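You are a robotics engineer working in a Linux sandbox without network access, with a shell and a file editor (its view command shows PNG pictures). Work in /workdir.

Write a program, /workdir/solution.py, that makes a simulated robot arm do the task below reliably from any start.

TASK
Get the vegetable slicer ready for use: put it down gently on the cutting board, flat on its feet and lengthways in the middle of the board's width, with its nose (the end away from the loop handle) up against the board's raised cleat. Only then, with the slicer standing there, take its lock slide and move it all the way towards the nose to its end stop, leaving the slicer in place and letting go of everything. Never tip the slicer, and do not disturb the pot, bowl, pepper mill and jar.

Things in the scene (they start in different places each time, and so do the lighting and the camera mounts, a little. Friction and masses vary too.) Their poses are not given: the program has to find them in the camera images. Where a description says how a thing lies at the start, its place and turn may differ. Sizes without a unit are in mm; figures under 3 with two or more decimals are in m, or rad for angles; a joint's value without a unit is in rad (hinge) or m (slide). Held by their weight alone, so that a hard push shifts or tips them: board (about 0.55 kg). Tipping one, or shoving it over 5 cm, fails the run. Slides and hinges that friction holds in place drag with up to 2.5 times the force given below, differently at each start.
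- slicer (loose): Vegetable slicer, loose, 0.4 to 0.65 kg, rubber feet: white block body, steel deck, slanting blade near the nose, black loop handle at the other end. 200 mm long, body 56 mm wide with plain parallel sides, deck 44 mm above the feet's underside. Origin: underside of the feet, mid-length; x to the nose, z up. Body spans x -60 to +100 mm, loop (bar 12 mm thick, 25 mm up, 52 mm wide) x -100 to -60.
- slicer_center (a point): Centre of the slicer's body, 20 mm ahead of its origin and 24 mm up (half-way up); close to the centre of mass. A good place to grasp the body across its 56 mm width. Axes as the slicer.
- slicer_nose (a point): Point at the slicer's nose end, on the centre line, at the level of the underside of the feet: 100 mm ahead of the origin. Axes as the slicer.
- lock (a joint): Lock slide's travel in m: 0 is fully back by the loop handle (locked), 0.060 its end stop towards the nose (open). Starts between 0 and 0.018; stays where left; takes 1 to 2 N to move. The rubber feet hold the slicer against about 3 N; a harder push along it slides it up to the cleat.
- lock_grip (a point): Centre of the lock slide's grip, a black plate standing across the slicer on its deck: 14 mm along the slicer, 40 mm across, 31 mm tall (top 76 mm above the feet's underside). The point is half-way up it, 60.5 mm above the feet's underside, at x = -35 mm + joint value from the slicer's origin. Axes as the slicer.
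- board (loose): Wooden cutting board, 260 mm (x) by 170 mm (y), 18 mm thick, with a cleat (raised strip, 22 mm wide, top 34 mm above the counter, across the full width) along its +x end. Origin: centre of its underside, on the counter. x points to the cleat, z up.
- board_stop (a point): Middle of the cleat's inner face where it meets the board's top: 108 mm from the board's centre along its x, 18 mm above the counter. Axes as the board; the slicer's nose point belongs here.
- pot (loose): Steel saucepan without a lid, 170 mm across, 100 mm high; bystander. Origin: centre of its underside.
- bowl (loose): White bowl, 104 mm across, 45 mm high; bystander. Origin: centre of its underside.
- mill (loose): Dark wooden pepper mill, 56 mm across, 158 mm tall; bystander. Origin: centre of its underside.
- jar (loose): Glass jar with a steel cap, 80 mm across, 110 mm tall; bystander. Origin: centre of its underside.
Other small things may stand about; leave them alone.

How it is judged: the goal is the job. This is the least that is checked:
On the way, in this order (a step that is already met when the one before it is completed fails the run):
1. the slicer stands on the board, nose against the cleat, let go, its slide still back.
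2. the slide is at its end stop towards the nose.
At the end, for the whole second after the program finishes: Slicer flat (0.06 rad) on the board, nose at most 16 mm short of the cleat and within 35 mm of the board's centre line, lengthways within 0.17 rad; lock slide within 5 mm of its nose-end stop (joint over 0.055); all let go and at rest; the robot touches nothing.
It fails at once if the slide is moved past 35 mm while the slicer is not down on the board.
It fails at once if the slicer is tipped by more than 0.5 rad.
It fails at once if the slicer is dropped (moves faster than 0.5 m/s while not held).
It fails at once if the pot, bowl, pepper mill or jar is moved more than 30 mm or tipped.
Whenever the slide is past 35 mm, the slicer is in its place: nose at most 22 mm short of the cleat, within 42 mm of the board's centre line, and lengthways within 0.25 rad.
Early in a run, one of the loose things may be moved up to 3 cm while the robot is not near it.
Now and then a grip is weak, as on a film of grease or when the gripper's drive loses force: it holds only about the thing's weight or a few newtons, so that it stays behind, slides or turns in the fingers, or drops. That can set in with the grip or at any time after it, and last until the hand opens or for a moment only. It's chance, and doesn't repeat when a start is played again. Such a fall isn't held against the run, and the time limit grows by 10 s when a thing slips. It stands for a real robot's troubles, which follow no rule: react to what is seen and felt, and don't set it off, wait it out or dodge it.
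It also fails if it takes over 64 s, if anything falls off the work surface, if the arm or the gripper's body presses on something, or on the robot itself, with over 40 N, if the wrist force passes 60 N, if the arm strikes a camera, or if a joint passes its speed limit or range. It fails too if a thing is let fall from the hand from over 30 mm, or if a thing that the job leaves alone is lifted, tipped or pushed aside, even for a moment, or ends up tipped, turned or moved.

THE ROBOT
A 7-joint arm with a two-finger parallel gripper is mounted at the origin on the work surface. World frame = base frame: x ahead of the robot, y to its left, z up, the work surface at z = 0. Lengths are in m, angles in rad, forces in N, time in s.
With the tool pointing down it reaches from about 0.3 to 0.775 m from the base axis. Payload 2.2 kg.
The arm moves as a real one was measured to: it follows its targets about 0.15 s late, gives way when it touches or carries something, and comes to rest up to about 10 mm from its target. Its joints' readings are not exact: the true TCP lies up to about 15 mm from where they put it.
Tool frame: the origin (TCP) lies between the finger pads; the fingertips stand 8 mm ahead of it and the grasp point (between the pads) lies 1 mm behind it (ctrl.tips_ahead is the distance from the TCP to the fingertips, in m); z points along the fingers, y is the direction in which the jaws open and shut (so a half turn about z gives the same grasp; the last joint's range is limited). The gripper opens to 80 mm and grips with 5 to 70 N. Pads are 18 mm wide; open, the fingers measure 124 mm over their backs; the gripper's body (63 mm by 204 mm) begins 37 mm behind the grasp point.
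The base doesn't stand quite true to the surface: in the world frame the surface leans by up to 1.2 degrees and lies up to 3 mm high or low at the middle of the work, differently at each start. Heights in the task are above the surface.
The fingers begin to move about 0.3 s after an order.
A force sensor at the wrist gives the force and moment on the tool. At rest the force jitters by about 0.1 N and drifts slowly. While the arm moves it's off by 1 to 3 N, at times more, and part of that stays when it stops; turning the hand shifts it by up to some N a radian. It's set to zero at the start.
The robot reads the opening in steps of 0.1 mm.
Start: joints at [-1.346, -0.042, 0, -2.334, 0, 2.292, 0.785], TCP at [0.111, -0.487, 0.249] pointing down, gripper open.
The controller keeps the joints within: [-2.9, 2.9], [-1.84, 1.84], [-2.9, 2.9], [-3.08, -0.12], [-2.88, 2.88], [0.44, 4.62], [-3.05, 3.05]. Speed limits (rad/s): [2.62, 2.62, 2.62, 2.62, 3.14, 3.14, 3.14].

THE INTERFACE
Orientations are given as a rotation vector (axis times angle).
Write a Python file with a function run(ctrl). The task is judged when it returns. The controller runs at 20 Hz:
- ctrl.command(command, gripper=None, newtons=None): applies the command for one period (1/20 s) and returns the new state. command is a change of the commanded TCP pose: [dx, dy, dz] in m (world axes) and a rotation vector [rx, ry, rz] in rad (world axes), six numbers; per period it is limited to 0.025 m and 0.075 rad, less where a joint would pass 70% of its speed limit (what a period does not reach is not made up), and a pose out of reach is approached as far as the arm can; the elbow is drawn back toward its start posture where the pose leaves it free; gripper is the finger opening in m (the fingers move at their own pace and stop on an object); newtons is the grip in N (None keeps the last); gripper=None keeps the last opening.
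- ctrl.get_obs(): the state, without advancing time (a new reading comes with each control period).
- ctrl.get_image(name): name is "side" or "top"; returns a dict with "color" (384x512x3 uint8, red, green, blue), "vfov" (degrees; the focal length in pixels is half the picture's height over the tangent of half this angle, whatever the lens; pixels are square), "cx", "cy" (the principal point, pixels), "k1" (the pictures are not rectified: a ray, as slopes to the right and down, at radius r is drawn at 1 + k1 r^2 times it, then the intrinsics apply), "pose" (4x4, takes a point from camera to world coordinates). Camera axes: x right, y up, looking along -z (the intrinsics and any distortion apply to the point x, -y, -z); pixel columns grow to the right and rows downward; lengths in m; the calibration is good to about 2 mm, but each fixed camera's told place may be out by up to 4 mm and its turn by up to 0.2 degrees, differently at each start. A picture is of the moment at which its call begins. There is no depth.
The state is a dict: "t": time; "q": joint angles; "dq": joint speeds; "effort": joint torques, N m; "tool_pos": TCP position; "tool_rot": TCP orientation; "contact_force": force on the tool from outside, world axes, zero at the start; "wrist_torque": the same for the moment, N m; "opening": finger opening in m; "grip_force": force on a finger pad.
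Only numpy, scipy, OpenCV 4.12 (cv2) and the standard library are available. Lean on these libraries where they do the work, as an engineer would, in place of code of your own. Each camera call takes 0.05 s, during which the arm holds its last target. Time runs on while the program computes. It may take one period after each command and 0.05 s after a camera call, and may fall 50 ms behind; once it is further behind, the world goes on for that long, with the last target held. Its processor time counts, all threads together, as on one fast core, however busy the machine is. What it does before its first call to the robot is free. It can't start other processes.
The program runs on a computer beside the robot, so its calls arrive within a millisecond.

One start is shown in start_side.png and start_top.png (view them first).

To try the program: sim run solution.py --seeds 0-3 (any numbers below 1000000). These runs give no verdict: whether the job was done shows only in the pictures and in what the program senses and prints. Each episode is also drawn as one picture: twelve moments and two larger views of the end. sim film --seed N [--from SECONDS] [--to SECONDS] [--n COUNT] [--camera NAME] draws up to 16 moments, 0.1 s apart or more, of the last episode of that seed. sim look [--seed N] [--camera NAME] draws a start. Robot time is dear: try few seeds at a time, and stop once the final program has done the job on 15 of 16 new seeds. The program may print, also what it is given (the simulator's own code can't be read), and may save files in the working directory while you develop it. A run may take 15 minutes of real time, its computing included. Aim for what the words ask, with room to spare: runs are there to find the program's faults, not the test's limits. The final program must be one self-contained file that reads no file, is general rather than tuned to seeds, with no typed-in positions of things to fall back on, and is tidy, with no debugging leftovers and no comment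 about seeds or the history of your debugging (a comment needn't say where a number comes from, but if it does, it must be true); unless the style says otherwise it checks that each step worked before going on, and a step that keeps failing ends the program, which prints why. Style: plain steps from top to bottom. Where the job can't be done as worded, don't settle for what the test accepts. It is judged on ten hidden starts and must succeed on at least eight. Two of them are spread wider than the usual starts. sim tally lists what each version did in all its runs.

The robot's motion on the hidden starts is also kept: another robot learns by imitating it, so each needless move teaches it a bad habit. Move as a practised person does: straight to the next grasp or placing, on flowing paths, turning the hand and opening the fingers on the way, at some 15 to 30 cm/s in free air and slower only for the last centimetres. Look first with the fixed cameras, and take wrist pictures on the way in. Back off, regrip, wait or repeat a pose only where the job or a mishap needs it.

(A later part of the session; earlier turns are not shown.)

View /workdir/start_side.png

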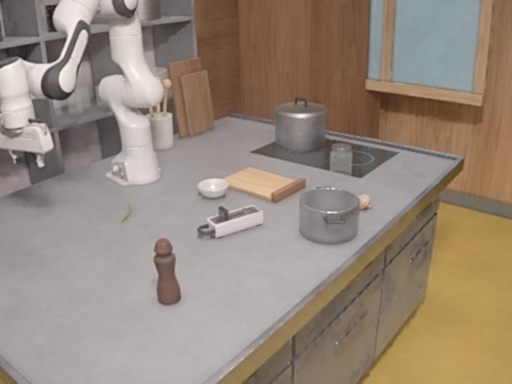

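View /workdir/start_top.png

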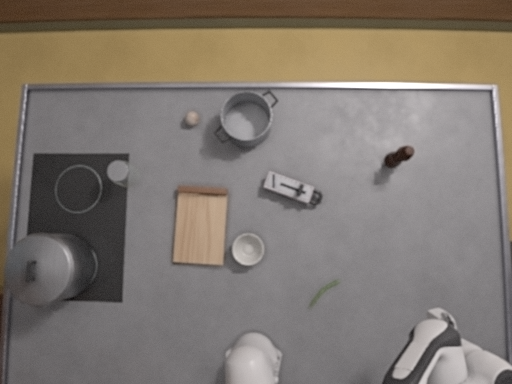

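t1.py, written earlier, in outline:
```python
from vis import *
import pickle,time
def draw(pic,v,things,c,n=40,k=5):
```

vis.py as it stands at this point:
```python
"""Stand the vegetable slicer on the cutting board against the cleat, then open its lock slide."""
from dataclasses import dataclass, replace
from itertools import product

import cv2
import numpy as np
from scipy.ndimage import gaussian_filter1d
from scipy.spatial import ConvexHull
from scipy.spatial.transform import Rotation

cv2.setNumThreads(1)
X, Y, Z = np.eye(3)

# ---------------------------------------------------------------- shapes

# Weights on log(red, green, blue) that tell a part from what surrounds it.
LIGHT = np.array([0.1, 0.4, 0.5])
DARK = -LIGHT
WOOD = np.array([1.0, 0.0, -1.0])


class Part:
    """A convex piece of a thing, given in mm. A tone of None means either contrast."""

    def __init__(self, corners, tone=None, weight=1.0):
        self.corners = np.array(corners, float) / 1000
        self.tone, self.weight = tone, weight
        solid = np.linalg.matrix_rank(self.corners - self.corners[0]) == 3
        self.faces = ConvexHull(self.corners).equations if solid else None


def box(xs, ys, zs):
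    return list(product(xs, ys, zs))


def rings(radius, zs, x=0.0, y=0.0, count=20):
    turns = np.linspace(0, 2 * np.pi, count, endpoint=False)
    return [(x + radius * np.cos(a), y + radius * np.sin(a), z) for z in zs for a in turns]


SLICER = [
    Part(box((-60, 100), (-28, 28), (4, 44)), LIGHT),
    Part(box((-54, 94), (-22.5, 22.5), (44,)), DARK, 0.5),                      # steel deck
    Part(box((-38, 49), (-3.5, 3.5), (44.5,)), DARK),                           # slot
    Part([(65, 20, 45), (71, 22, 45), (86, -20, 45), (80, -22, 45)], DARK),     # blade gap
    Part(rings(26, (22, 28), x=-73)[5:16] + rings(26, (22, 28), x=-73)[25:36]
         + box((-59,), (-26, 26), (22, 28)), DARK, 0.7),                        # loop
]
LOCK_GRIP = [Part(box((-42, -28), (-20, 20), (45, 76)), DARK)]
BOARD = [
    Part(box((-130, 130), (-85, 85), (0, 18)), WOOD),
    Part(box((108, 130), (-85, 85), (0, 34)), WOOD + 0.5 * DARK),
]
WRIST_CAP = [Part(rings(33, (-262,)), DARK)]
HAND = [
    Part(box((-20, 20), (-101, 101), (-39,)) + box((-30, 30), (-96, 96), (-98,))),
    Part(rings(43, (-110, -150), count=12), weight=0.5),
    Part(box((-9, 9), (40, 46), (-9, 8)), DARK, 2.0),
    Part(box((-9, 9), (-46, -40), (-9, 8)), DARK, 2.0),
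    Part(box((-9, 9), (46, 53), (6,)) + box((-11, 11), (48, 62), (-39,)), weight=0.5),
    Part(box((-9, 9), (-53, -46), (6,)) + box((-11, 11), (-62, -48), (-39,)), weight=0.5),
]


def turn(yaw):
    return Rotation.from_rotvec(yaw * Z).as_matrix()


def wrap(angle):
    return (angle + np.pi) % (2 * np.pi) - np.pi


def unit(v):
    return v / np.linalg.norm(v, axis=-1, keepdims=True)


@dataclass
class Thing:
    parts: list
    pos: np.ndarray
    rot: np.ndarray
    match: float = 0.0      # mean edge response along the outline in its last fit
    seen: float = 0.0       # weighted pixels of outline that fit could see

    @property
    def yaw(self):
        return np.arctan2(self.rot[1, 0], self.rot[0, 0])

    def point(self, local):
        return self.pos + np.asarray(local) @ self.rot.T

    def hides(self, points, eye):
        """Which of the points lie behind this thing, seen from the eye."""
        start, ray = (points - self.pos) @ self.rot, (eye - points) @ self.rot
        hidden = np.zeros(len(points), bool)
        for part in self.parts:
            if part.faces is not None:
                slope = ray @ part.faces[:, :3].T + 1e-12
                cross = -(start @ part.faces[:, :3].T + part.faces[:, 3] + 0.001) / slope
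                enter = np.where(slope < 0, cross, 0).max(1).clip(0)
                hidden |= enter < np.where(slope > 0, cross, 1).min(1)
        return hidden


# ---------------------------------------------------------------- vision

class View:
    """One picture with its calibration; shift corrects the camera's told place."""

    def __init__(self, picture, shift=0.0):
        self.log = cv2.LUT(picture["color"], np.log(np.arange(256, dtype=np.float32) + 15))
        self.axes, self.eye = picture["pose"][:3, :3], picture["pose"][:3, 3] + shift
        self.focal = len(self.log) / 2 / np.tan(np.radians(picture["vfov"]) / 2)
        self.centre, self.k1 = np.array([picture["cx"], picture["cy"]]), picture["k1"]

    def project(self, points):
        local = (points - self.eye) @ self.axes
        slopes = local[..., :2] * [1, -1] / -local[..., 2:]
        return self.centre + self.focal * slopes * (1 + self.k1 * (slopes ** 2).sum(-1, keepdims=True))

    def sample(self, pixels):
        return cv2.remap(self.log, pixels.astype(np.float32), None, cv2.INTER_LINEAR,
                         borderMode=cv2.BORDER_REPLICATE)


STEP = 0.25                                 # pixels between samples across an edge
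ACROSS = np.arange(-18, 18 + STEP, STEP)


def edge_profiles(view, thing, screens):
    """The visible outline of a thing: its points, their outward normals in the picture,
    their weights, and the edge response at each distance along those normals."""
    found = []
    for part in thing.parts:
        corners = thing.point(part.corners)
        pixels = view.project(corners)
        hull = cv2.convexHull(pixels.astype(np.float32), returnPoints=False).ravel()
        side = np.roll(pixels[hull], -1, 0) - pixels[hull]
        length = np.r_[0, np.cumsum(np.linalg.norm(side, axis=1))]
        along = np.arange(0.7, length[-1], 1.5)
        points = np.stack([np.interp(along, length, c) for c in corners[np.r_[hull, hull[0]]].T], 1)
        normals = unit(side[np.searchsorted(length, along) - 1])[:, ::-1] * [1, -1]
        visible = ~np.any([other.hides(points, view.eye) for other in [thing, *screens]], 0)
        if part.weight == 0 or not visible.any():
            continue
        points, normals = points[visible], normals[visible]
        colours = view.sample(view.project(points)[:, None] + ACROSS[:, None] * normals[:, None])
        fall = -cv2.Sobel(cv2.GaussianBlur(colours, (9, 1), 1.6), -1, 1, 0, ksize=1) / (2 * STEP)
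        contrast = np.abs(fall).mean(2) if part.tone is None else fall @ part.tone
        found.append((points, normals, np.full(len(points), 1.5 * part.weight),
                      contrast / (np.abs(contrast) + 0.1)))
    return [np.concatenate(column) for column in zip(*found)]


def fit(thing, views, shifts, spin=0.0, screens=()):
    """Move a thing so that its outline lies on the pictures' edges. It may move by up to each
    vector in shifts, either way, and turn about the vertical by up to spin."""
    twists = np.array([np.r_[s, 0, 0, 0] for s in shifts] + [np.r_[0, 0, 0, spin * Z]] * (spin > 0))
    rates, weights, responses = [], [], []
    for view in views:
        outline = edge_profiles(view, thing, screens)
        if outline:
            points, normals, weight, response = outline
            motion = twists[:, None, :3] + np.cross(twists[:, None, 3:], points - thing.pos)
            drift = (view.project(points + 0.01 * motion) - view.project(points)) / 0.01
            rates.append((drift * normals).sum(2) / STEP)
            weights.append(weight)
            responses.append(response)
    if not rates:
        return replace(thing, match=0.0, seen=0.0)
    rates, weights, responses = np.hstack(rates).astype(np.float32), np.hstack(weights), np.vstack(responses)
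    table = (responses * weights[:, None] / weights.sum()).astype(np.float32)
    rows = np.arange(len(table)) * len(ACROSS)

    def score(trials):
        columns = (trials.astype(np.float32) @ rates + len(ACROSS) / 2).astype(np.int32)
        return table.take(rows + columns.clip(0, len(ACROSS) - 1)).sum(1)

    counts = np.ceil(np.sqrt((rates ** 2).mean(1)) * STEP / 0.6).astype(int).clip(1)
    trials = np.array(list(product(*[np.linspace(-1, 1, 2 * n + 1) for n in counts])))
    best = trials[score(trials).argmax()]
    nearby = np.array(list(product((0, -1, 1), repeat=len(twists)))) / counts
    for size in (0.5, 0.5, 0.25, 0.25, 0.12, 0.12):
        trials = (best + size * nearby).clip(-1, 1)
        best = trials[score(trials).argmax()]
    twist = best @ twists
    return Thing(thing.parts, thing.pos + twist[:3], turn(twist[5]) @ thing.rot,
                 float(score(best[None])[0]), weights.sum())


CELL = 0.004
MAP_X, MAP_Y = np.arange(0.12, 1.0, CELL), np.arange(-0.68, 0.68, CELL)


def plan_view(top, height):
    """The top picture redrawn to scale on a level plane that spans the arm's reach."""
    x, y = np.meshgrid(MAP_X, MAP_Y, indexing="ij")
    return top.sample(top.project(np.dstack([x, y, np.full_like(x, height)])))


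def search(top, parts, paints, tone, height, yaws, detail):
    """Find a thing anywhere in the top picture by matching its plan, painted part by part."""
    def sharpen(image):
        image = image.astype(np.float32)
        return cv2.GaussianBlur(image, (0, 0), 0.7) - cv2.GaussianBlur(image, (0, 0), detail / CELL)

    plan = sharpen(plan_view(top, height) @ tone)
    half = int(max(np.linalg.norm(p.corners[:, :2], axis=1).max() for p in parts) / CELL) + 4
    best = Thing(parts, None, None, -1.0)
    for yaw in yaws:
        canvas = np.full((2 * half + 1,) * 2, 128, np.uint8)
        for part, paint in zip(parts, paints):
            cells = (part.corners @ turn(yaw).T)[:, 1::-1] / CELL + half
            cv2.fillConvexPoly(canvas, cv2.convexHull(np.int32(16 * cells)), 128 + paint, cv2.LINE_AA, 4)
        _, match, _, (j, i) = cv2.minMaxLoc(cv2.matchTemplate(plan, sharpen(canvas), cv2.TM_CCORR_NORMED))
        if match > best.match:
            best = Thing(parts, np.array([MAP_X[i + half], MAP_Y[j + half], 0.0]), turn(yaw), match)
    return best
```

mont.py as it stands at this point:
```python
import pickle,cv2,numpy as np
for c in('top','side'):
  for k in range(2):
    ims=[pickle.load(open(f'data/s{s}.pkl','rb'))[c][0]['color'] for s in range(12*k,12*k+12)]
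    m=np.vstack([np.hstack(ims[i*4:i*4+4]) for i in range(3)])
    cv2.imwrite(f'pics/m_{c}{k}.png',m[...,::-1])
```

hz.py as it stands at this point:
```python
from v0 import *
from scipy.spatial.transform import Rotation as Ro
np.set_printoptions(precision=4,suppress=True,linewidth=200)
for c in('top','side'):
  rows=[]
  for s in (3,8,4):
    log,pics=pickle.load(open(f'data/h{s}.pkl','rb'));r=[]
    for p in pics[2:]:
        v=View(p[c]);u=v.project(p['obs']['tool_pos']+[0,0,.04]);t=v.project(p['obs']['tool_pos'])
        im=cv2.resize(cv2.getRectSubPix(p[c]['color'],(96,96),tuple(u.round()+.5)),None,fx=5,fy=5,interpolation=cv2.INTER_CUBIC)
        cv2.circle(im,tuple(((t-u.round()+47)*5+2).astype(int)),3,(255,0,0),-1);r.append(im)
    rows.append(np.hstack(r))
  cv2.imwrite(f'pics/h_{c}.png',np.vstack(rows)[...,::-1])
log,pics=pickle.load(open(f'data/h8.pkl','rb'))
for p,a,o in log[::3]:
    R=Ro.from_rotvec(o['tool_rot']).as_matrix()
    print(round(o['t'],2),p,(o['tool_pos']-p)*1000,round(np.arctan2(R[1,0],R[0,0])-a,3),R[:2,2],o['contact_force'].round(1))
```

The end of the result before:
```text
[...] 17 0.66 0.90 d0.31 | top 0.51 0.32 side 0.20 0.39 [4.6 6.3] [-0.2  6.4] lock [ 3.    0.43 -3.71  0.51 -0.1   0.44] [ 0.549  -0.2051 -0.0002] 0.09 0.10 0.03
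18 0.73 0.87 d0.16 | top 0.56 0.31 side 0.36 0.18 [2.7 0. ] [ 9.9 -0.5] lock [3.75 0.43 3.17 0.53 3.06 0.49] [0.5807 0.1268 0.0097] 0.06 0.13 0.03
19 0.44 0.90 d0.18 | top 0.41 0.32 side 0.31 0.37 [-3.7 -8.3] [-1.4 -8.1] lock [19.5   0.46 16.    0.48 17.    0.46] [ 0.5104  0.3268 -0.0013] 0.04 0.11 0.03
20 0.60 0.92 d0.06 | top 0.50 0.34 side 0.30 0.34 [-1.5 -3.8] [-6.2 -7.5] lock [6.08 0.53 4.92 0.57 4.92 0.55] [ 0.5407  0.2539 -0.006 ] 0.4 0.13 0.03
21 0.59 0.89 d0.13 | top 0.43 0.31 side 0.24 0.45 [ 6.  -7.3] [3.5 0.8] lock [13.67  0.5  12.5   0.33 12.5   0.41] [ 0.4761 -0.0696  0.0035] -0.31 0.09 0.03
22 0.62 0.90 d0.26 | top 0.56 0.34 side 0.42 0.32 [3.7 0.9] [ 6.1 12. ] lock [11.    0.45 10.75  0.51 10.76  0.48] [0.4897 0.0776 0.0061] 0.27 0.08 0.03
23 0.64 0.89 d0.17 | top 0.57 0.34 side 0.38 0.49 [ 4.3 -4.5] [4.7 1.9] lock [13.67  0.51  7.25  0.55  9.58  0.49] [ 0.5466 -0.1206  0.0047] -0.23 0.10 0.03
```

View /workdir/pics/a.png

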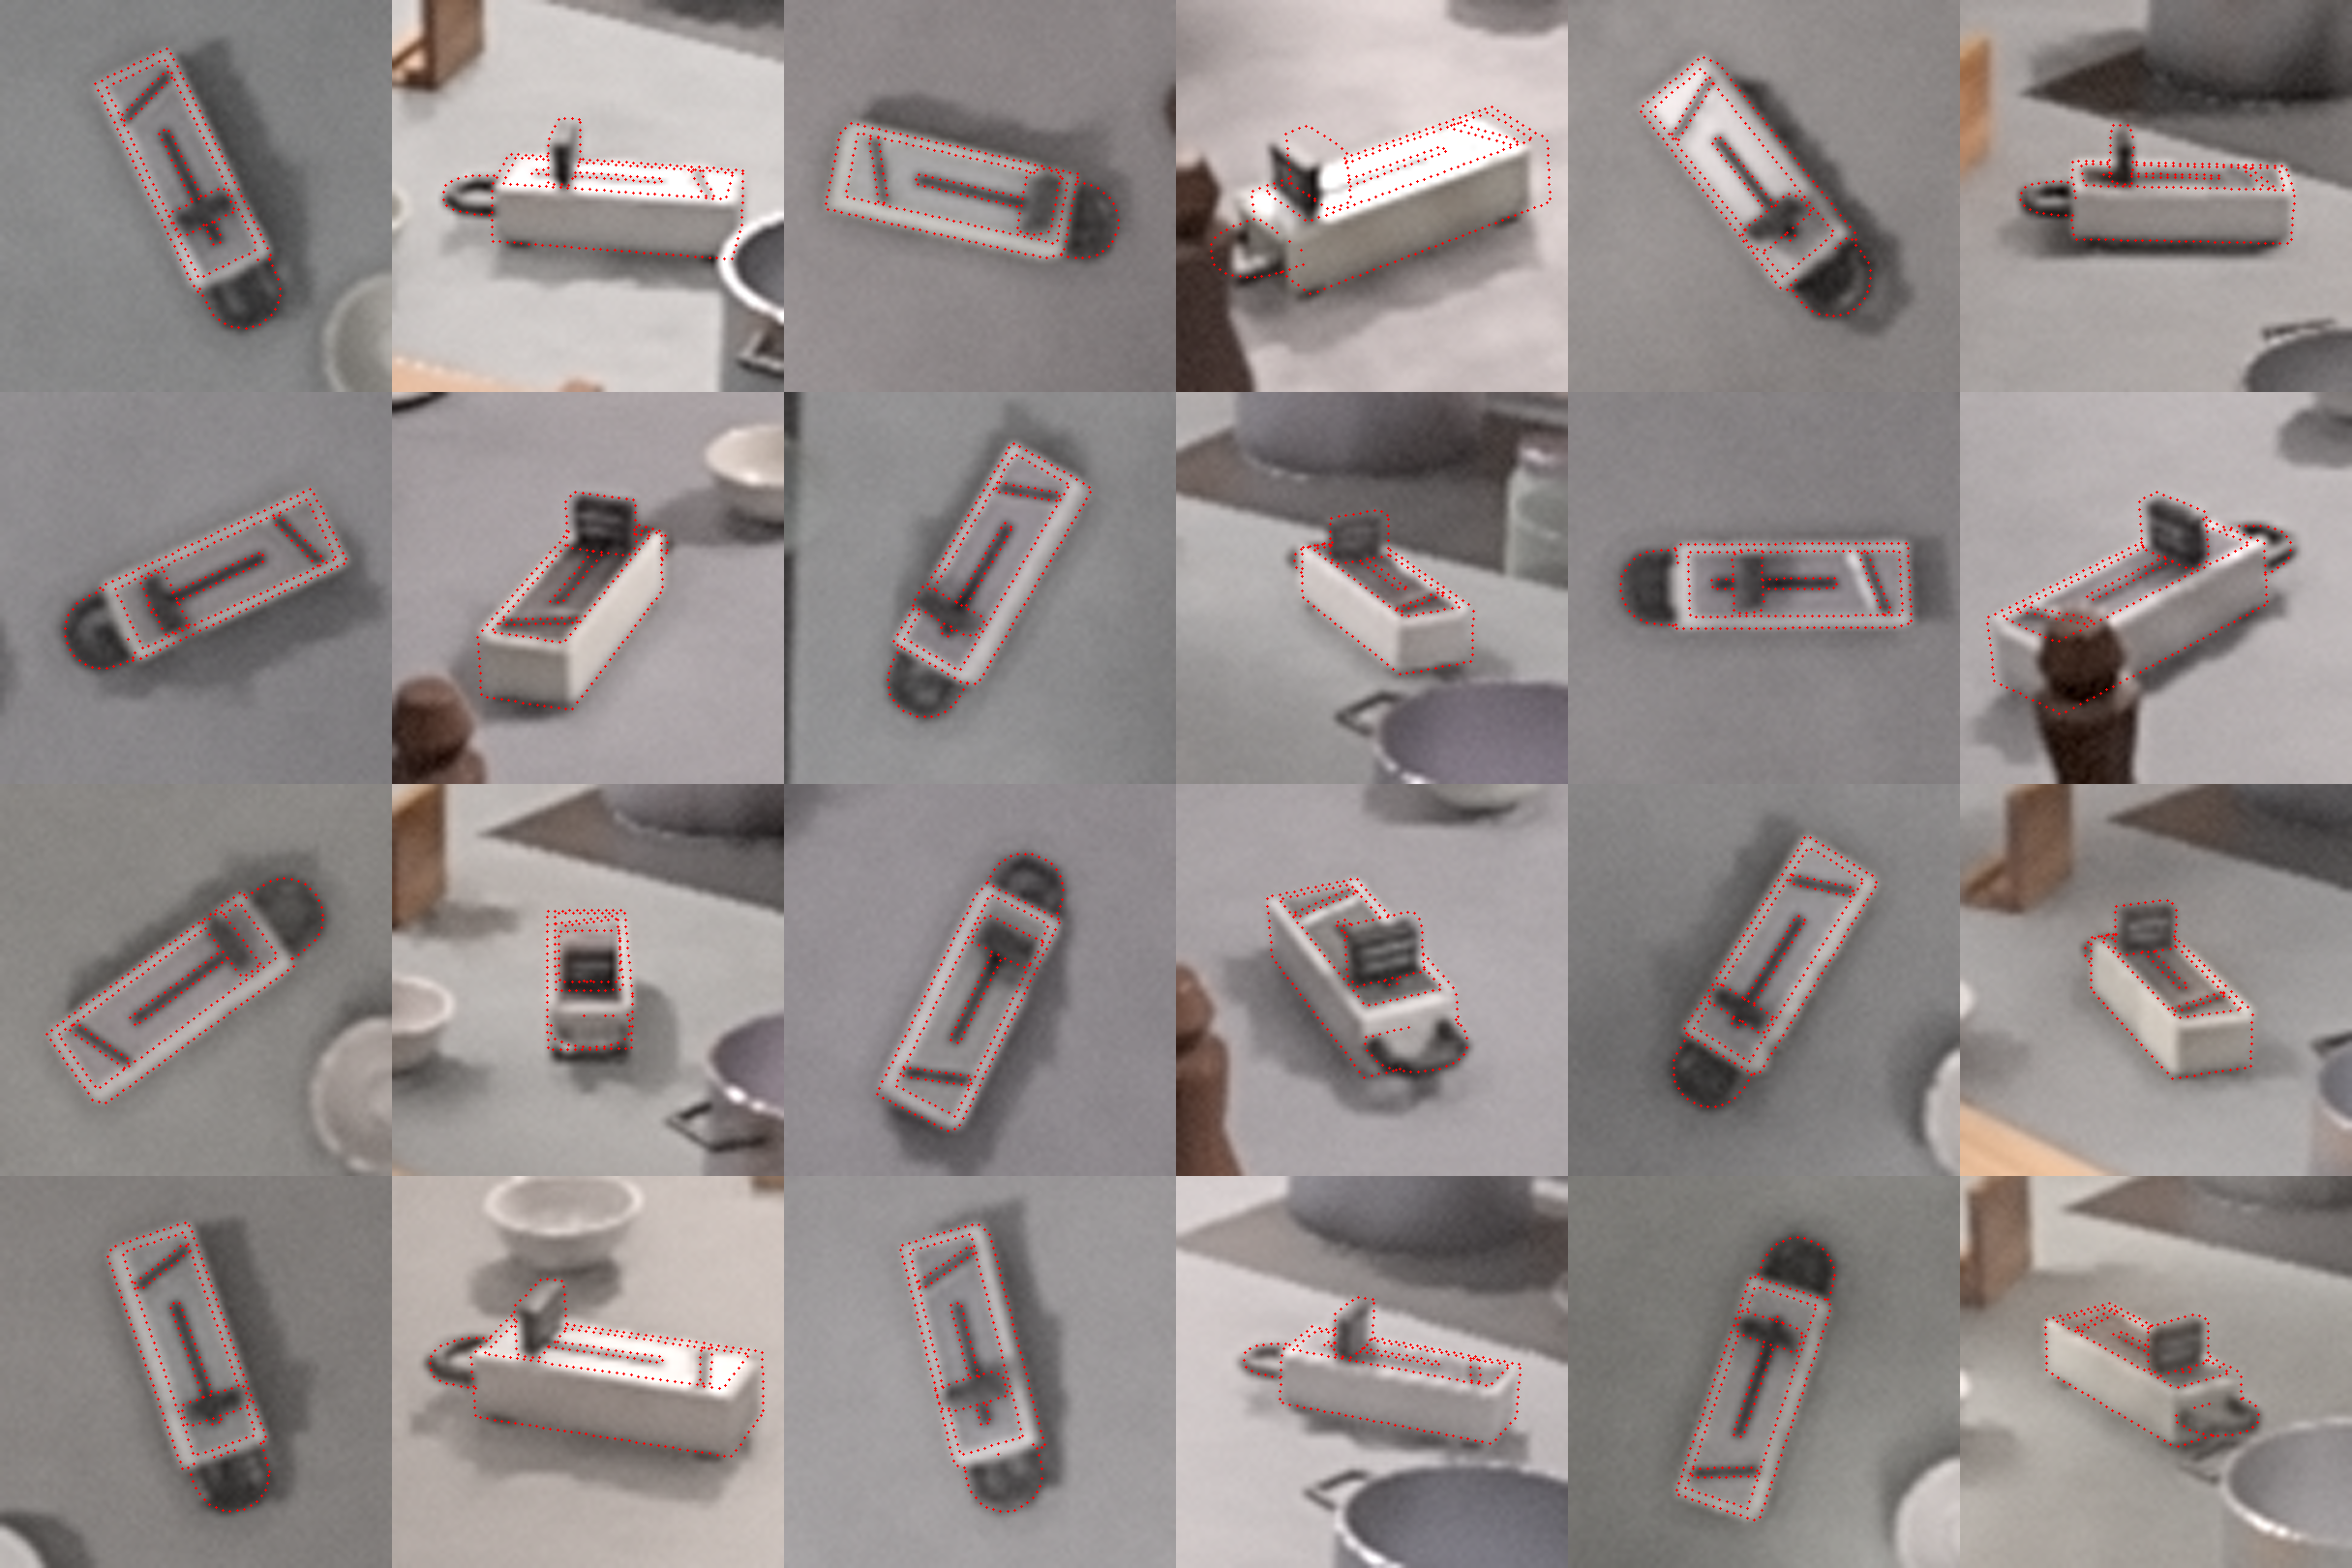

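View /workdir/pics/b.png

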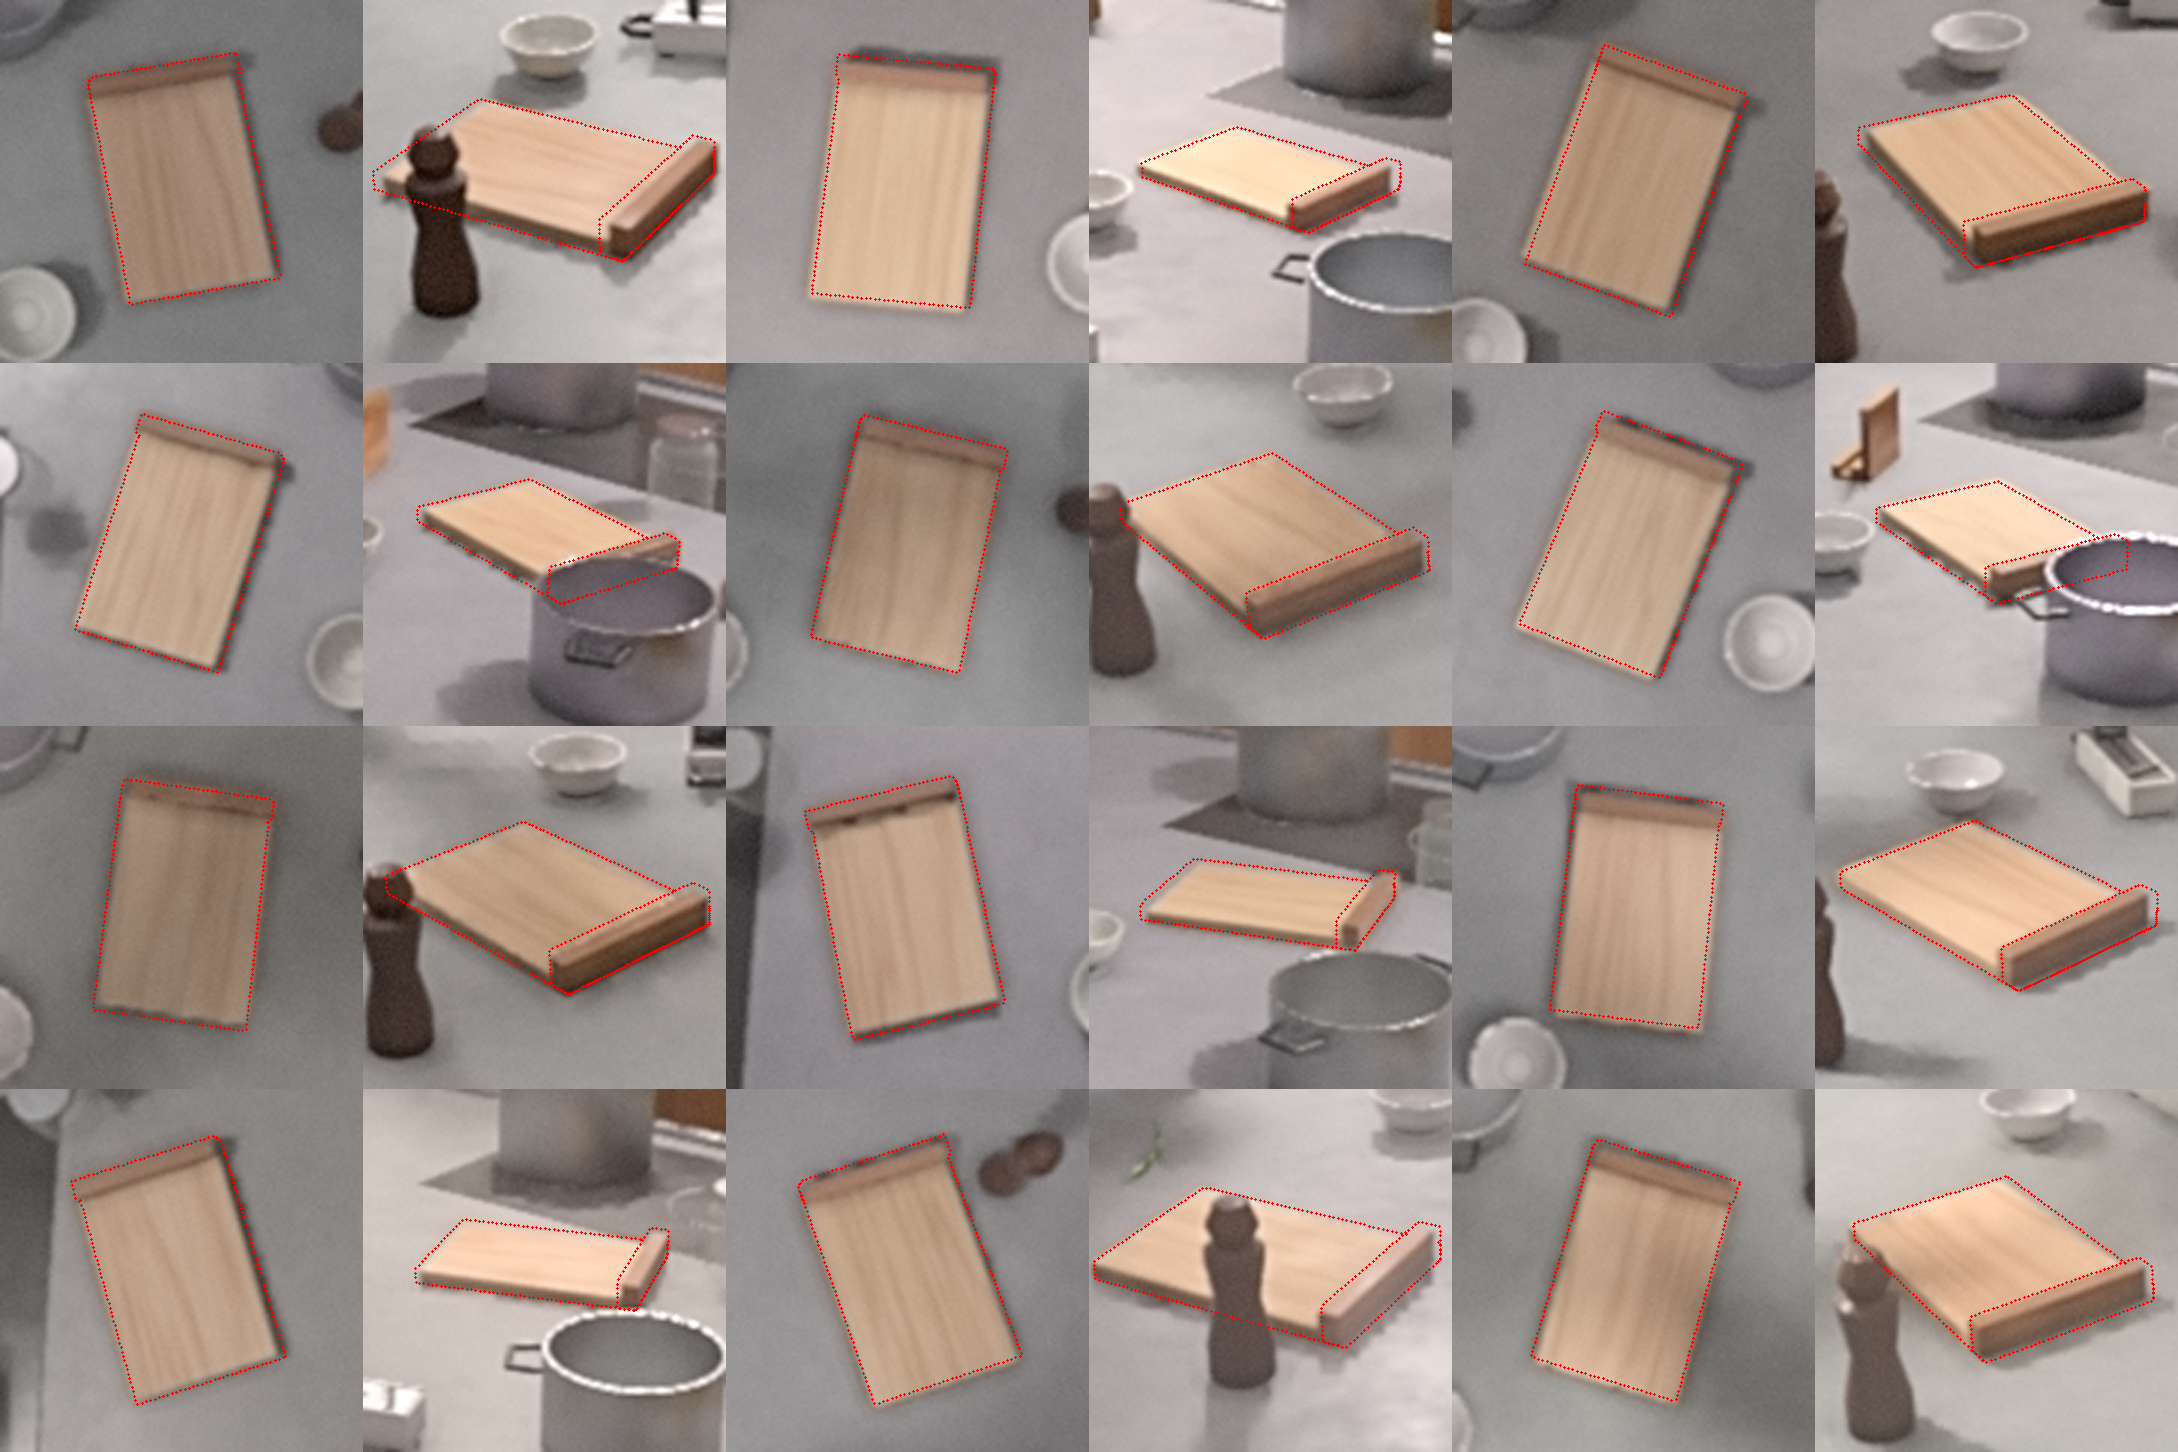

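```bash
cd /workdir; python3 - <<'E'
s=open('vis.py').read()
s=s.replace("""    Part(box((-60, 100), (-28, 28), (4, 44)), LIGHT),
""","""    Part(box((-60, 100), (-28, 28), (4, 44)), weight=0.7),                      # body
    Part(box((-60, 100), (-28, 28), (44,)), LIGHT, 0.7),                        # white rim
""")
s=s.replace("""    Part(box((-130, 130), (-85, 85), (0, 18)), WOOD),
    Part(box((108, 130), (-85, 85), (0, 34)), WOOD + 0.5 * DARK),
""","""    Part(box((-130, 130), (-85, 85), (0, 18)), weight=0.5),
    Part(box((108, 130), (-85, 85), (0, 34))),                                  # cleat
    Part(box((-130, 108), (-85, 85), (18,)), LIGHT + WOOD),                     # top face
""")
open('vis.py','w').write(s)
E
cat > t2.py <<'E'
from t1 import *
def sp(l): return SLICER+[Part(LOCK_GRIP[0].corners*1000+[l*1000,0,0],DARK,1.5)]
def first(d):
    top,side=View(d['top']),View(d['side'])
    sl=search(top,SLICER+LOCK_GRIP,(100,100,20,-100,-60,-100,-60),LIGHT,.044,np.arange(48)*np.pi/24,.012);sl.parts=SLICER
    b=search(top,BOARD[:1],(100,),WOOD,.018,np.arange(24)*np.pi/24,.03);b.parts=BOARD
    bs=[fit(replace(b,rot=turn(b.yaw+a)),[top],[.012*X,.012*Y],.12) for a in(0,np.pi)]
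    e=[top.sample(top.project(bs[0].point(np.array([box((k*.115,k*.122),np.linspace(-.07,.07,9),(.03,))])))).mean((0,1))@[1,-1,0] for k in(1,-1)]
    b=max(bs,key=lambda t:t.match)
    sl=fit(sl,[top],[.008*X,.008*Y],.12)
    l=fit(Thing(LOCK_GRIP,sl.point([.009,0,0]),sl.rot),[top],[.009*sl.rot[:,0]]); sl.parts=sp((l.pos-sl.pos)@sl.rot[:,0])
    out=[]
    for t in (sl,b):
        t=fit(t,[top],[.003*X,.003*Y],.03)
        ray=unit(top.eye-t.pos); r=side.axes[:,0]
        u=fit(t,[side],[.018*ray,.016*r]); k=np.linalg.lstsq(np.c_[ray,r],u.pos-t.pos,rcond=None)[0]
        t.pos=t.pos+k[0]*ray; out.append((t,u,k))
    return top,side,out,bs[0].match-bs[1].match,e[0]-e[1]
if __name__=='__main__':
  A=[];B=[]
  for s in range(24):
    d=pickle.load(open(f'data/s{s}.pkl','rb'));d={c:d[c][0] for c in('top','side')}
    top,side,((sl,us,ks),(b,ub,kb)),dm,de=first(d)
    side=View(d['side'],-ks[1]*side.axes[:,0])
    g=Thing(LOCK_GRIP,sl.point([.009,0,0]),sl.rot)
    L=[fit(g,v,[.014*sl.rot[:,0]]) for v in([top],[side],[top,side])]
    print(s,'d%.2f %.2f| top %.2f %.2f side %.2f %.2f'%(dm,de,sl.match,b.match,us.match,ub.match),(ks*1e3).round(1),(kb*1e3).round(1),'lock',np.array([[(l.pos-sl.pos)@sl.rot[:,0]*1e3,l.match] for l in L]).round(2).ravel(),b.pos,round(b.yaw,2))
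    A+=[draw(d['side'],side,[sl],sl.pos+.03*Z,40,4)]
    if s<12: B+=[draw(d['top'],top,[b],b.pos,60,3),draw(d['side'],side,[b],b.pos,60,3)]
  sheet(A,6,'a');sheet(B,6,'b')
  A=[]
  for s in (3,8,4):
    log,pics=pickle.load(open(f'data/h{s}.pkl','rb'))
    top,side,((sl,us,ks),_),_,_=first(pics[0]); r=side.axes[:,0]
    for i,p in enumerate(pics[1:]):
        o=p['obs'];R=Rotation.from_rotvec(o['tool_rot']).as_matrix()
        top,side=View(p['top']),View(p['side'],-ks[1]*r)
        c=fit(Thing(WRIST_CAP,o['tool_pos'],R),[top],[.022*X,.022*Y])
        ray=unit(top.eye-c.point([0,0,-.26]))
        h=fit(Thing(HAND,c.pos,R),[side],[.025*ray,.012*r])
        print(s,'cap',((c.pos-o['tool_pos'])*1e3).round(1),round(c.match,2),'hand',((h.pos-o['tool_pos'])*1e3).round(1),np.linalg.lstsq(np.c_[ray,r],h.pos-c.pos,rcond=None)[0]*1e3,round(h.match,2))
        A.append(draw(p['side'],side,[h],h.pos+.06*Z,45,4))
    A.append(draw(p['top'],top,[c],c.point([0,0,-.26]),45,4))
  sheet(A,6,'c')
E
OMP_NUM_THREADS=1 python3 t2.py
```

View /workdir/pics/a.png

View /workdir/pics/c.png

```text
0 d0.12 0.08| top 0.58 0.53 side 0.35 0.47 [ 4.8 -3.5] [-0.  -1.3] lock [18.33  0.55 18.5   0.52 18.33  0.54] [ 0.5709 -0.2219 -0.    ] 0.18
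1 d-0.04 -0.09| top 0.55 0.54 side 0.29 0.46 [-2.7 -4. ] [-0.6 -3. ] lock [2.86 0.46 2.5  0.38 2.5  0.41] [ 0.4189  0.2477 -0.0006] -0.07
2 d-0.04 -0.05| top 0.48 0.56 side 0.39 0.54 [0.3 5.5] [-6.3  4.7] lock [ 9.    0.56 10.75  0.52  9.58  0.54] [ 0.5533 -0.1661 -0.0061] -0.36
3 d-0.11 -0.04| top 0.59 0.56 side 0.43 0.45 [-8.7  5.4] [-7.1  3. ] lock [4.92 0.6  9.87 0.63 5.84 0.62] [ 0.5468  0.2384 -0.0068] -0.27
4 d-0.04 -0.06| top 0.57 0.45 side 0.35 0.42 [-0.8 -1.2] [-0.2 -1. ] lock [11.5   0.54 13.67  0.55 11.8   0.54] [ 0.5352 -0.2452 -0.0002] -0.26
5 d-0.04 -0.07| top 0.55 0.56 side 0.39 0.42 [-7.2 -5.2] [ 1.9 -3. ] lock [23.    0.37 17.17  0.52 17.17  0.43] [0.4968 0.1835 0.0019] -0.36
6 d-0.04 -0.06| top 0.54 0.47 side 0.44 0.48 [0.8 2.3] [1.4 2.4] lock [ 0.5   0.46 -3.25  0.77  0.6   0.63] [ 0.5677 -0.1863  0.0013] -0.12
7 d0.10 0.05| top 0.59 0.52 side 0.42 0.48 [-2.2 -1.1] [4.2 0.5] lock [13.67  0.56  8.12  0.62 11.1   0.57] [0.4653 0.2764 0.004 ] 0.26
8 d-0.05 -0.05| top 0.58 0.57 side 0.44 0.49 [-2.6 -0.7] [-2.5 -0.8] lock [9.   0.59 7.83 0.62 9.   0.6 ] [ 0.5581 -0.1635 -0.0024] -0.1
9 d0.04 0.05| top 0.56 0.49 side 0.30 0.50 [ 2.2 -7.2] [-1.3 -9. ] lock [9.   0.59 9.   0.24 9.   0.39] [ 0.4811  0.3038 -0.0012] 0.34
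10 d0.03 0.08| top 0.51 0.51 side 0.34 0.35 [5.8 3. ] [-0.9  2.8] lock [22.42  0.4  18.61  0.48 18.33  0.43] [ 0.4793 -0.3123 -0.0009] 0.28
11 d-0.05 -0.06| top 0.55 0.52 side 0.34 0.43 [-5.1  0. ] [-4.2  0.7] lock [10.75  0.58 11.62  0.6  11.1   0.59] [ 0.5477 -0.2451 -0.0041] -0.29
12 d-0.04 -0.10| top 0.48 0.46 side 0.43 0.46 [ 2.  -7.2] [-5.5 -9. ] lock [13.    0.49 15.13  0.5  15.    0.48] [ 0.4166  0.3044 -0.0053] -0.3
13 d-0.09 -0.05| top 0.54 0.46 side 0.41 0.33 [ 3.3 -5.6] [ 3.9 -6.4] lock [19.    0.48 18.44  0.47 18.64  0.47] [0.5808 0.1251 0.0039] -0.39
14 d0.14 0.07| top 0.52 0.53 side 0.42 0.47 [-3.6 -7.2] [-9.6 -7.5] lock [11.33  0.57 10.77  0.64 11.8   0.61] [ 0.4815  0.2772 -0.0094] 0.18
15 d-0.07 -0.04| top 0.51 0.44 side 0.37 0.43 [-0.3  0.5] [-7.   0.8] lock [17.74  0.41 18.62  0.51 17.75  0.46] [ 0.4838 -0.2654 -0.0069] -0.12
16 d0.09 0.12| top 0.53 0.49 side 0.44 0.47 [1.8 2. ] [-5.1  2. ] lock [23.    0.47 13.2   0.55 14.25  0.51] [ 0.4482  0.3113 -0.005 ] 0.28
17 d0.11 0.05| top 0.51 0.49 side 0.39 0.49 [3.9 3.5] [-3.8  1.2] lock [2.5  0.46 0.25 0.59 3.04 0.53] [ 0.5497 -0.2    -0.0037] 0.09
18 d0.02 0.09| top 0.57 0.49 side 0.50 0.36 [ 2.3 -0. ] [3.1 1.5] lock [ 2.    0.45 -1.5   0.53 -0.1   0.49] [0.5729 0.1307 0.003 ] 0.06
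19 d0.08 0.06| top 0.12 0.48 side 0.09 0.49 [-14.1  16. ] [-0.3 -7. ] lock [ 8.    0.06 13.2  -0.01  8.42  0.02] [ 0.5117  0.3219 -0.0003] 0.03
20 d0.04 0.08| top 0.52 0.51 side 0.42 0.42 [-2.3 -3.6] [-9. -0.] lock [6.08 0.54 3.75 0.58 4.92 0.56] [ 0.5361  0.2478 -0.0088] 0.39
21 d-0.04 -0.05| top 0.45 0.48 side 0.33 0.48 [-0.9 -7.5] [ 2.  -7.6] lock [11.33  0.51 11.33  0.53 11.33  0.52] [ 0.4805 -0.0656  0.002 ] -0.31
22 d0.10 0.09| top 0.56 0.54 side 0.41 0.49 [2.9 2. ] [1.4 5.2] lock [12.    0.51 10.75  0.51 11.26  0.5 ] [0.4919 0.0836 0.0014] 0.27
23 d-0.08 -0.04| top 0.58 0.50 side 0.34 0.53 [ 2.8 -3. ] [ 4.2 -3.2] lock [13.36  0.52 10.45  0.59 11.33  0.53] [ 0.551  -0.1221  0.0042] -0.22
3 cap [ 2.7 -7.   0. ] 0.76 hand [ 6.8 -4.8 -3.1] [-3.3958  4.8   ] 0.47
3 cap [ 1.5 -5.5  0. ] 0.76 hand [ 2.9 -5.  -2.2] [-2.2727  1.512 ] 0.48
3 cap [ 1.5 -6.   0. ] 0.76 hand [ 4.2 -4.3 -1.6] [-1.7273  3.312 ] 0.47
3 cap [ 1.7 -5.8  0. ] 0.77 hand [ 4.  -4.2 -0.7] [-0.8409  2.76  ] 0.37
3 cap [ 1.8 -6.   0. ] 0.77 hand [ 11.6  -4.6 -24.1] [-25.  10.] 0.29
8 cap [2.5 0.4 0. ] 0.79 hand [-2.1 -3.3 -3.1] [-3.125 -6.6  ] 0.44
8 cap [1.8 0.2 0. ] 0.78 hand [-2.9 -3.5 -3.1] [-3.125 -6.6  ] 0.45
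8 cap [1.5 0.7 0. ] 0.78 hand [-3.1 -2.9 -2.2] [-2.2   -6.288] 0.36
8 cap [1.5 0.5 0. ] 0.77 hand [-1.8 -2.  -3.5] [-3.5 -4.8] 0.33
8 cap [1.5 0.3 0. ] 0.77 hand [-3.9 -4.1 -2.8] [-2.7778 -7.488 ] 0.39
4 cap [1.5 4.  0. ] 0.62 hand [-4.2  1.2 -4.8] [-5.5556 -8.25  ] 0.42
4 cap [1.5 4.5 0. ] 0.71 hand [-6.7 -0.2 -6.1] [ -6.9444 -11.64  ] 0.39
4 cap [0.8 4.5 0. ] 0.69 hand [11.1 13.7 -5.5] [-5.5556 12.    ] 0.29
4 cap [0.5 4.5 0. ] 0.69 hand [-7.  -0.6 -2.2] [-2.7187 -9.888 ] 0.36
4 cap [0.7 4.3 0. ] 0.69 hand [-6.6  0.3 -6.1] [ -6.9444 -10.5   ] 0.45
```

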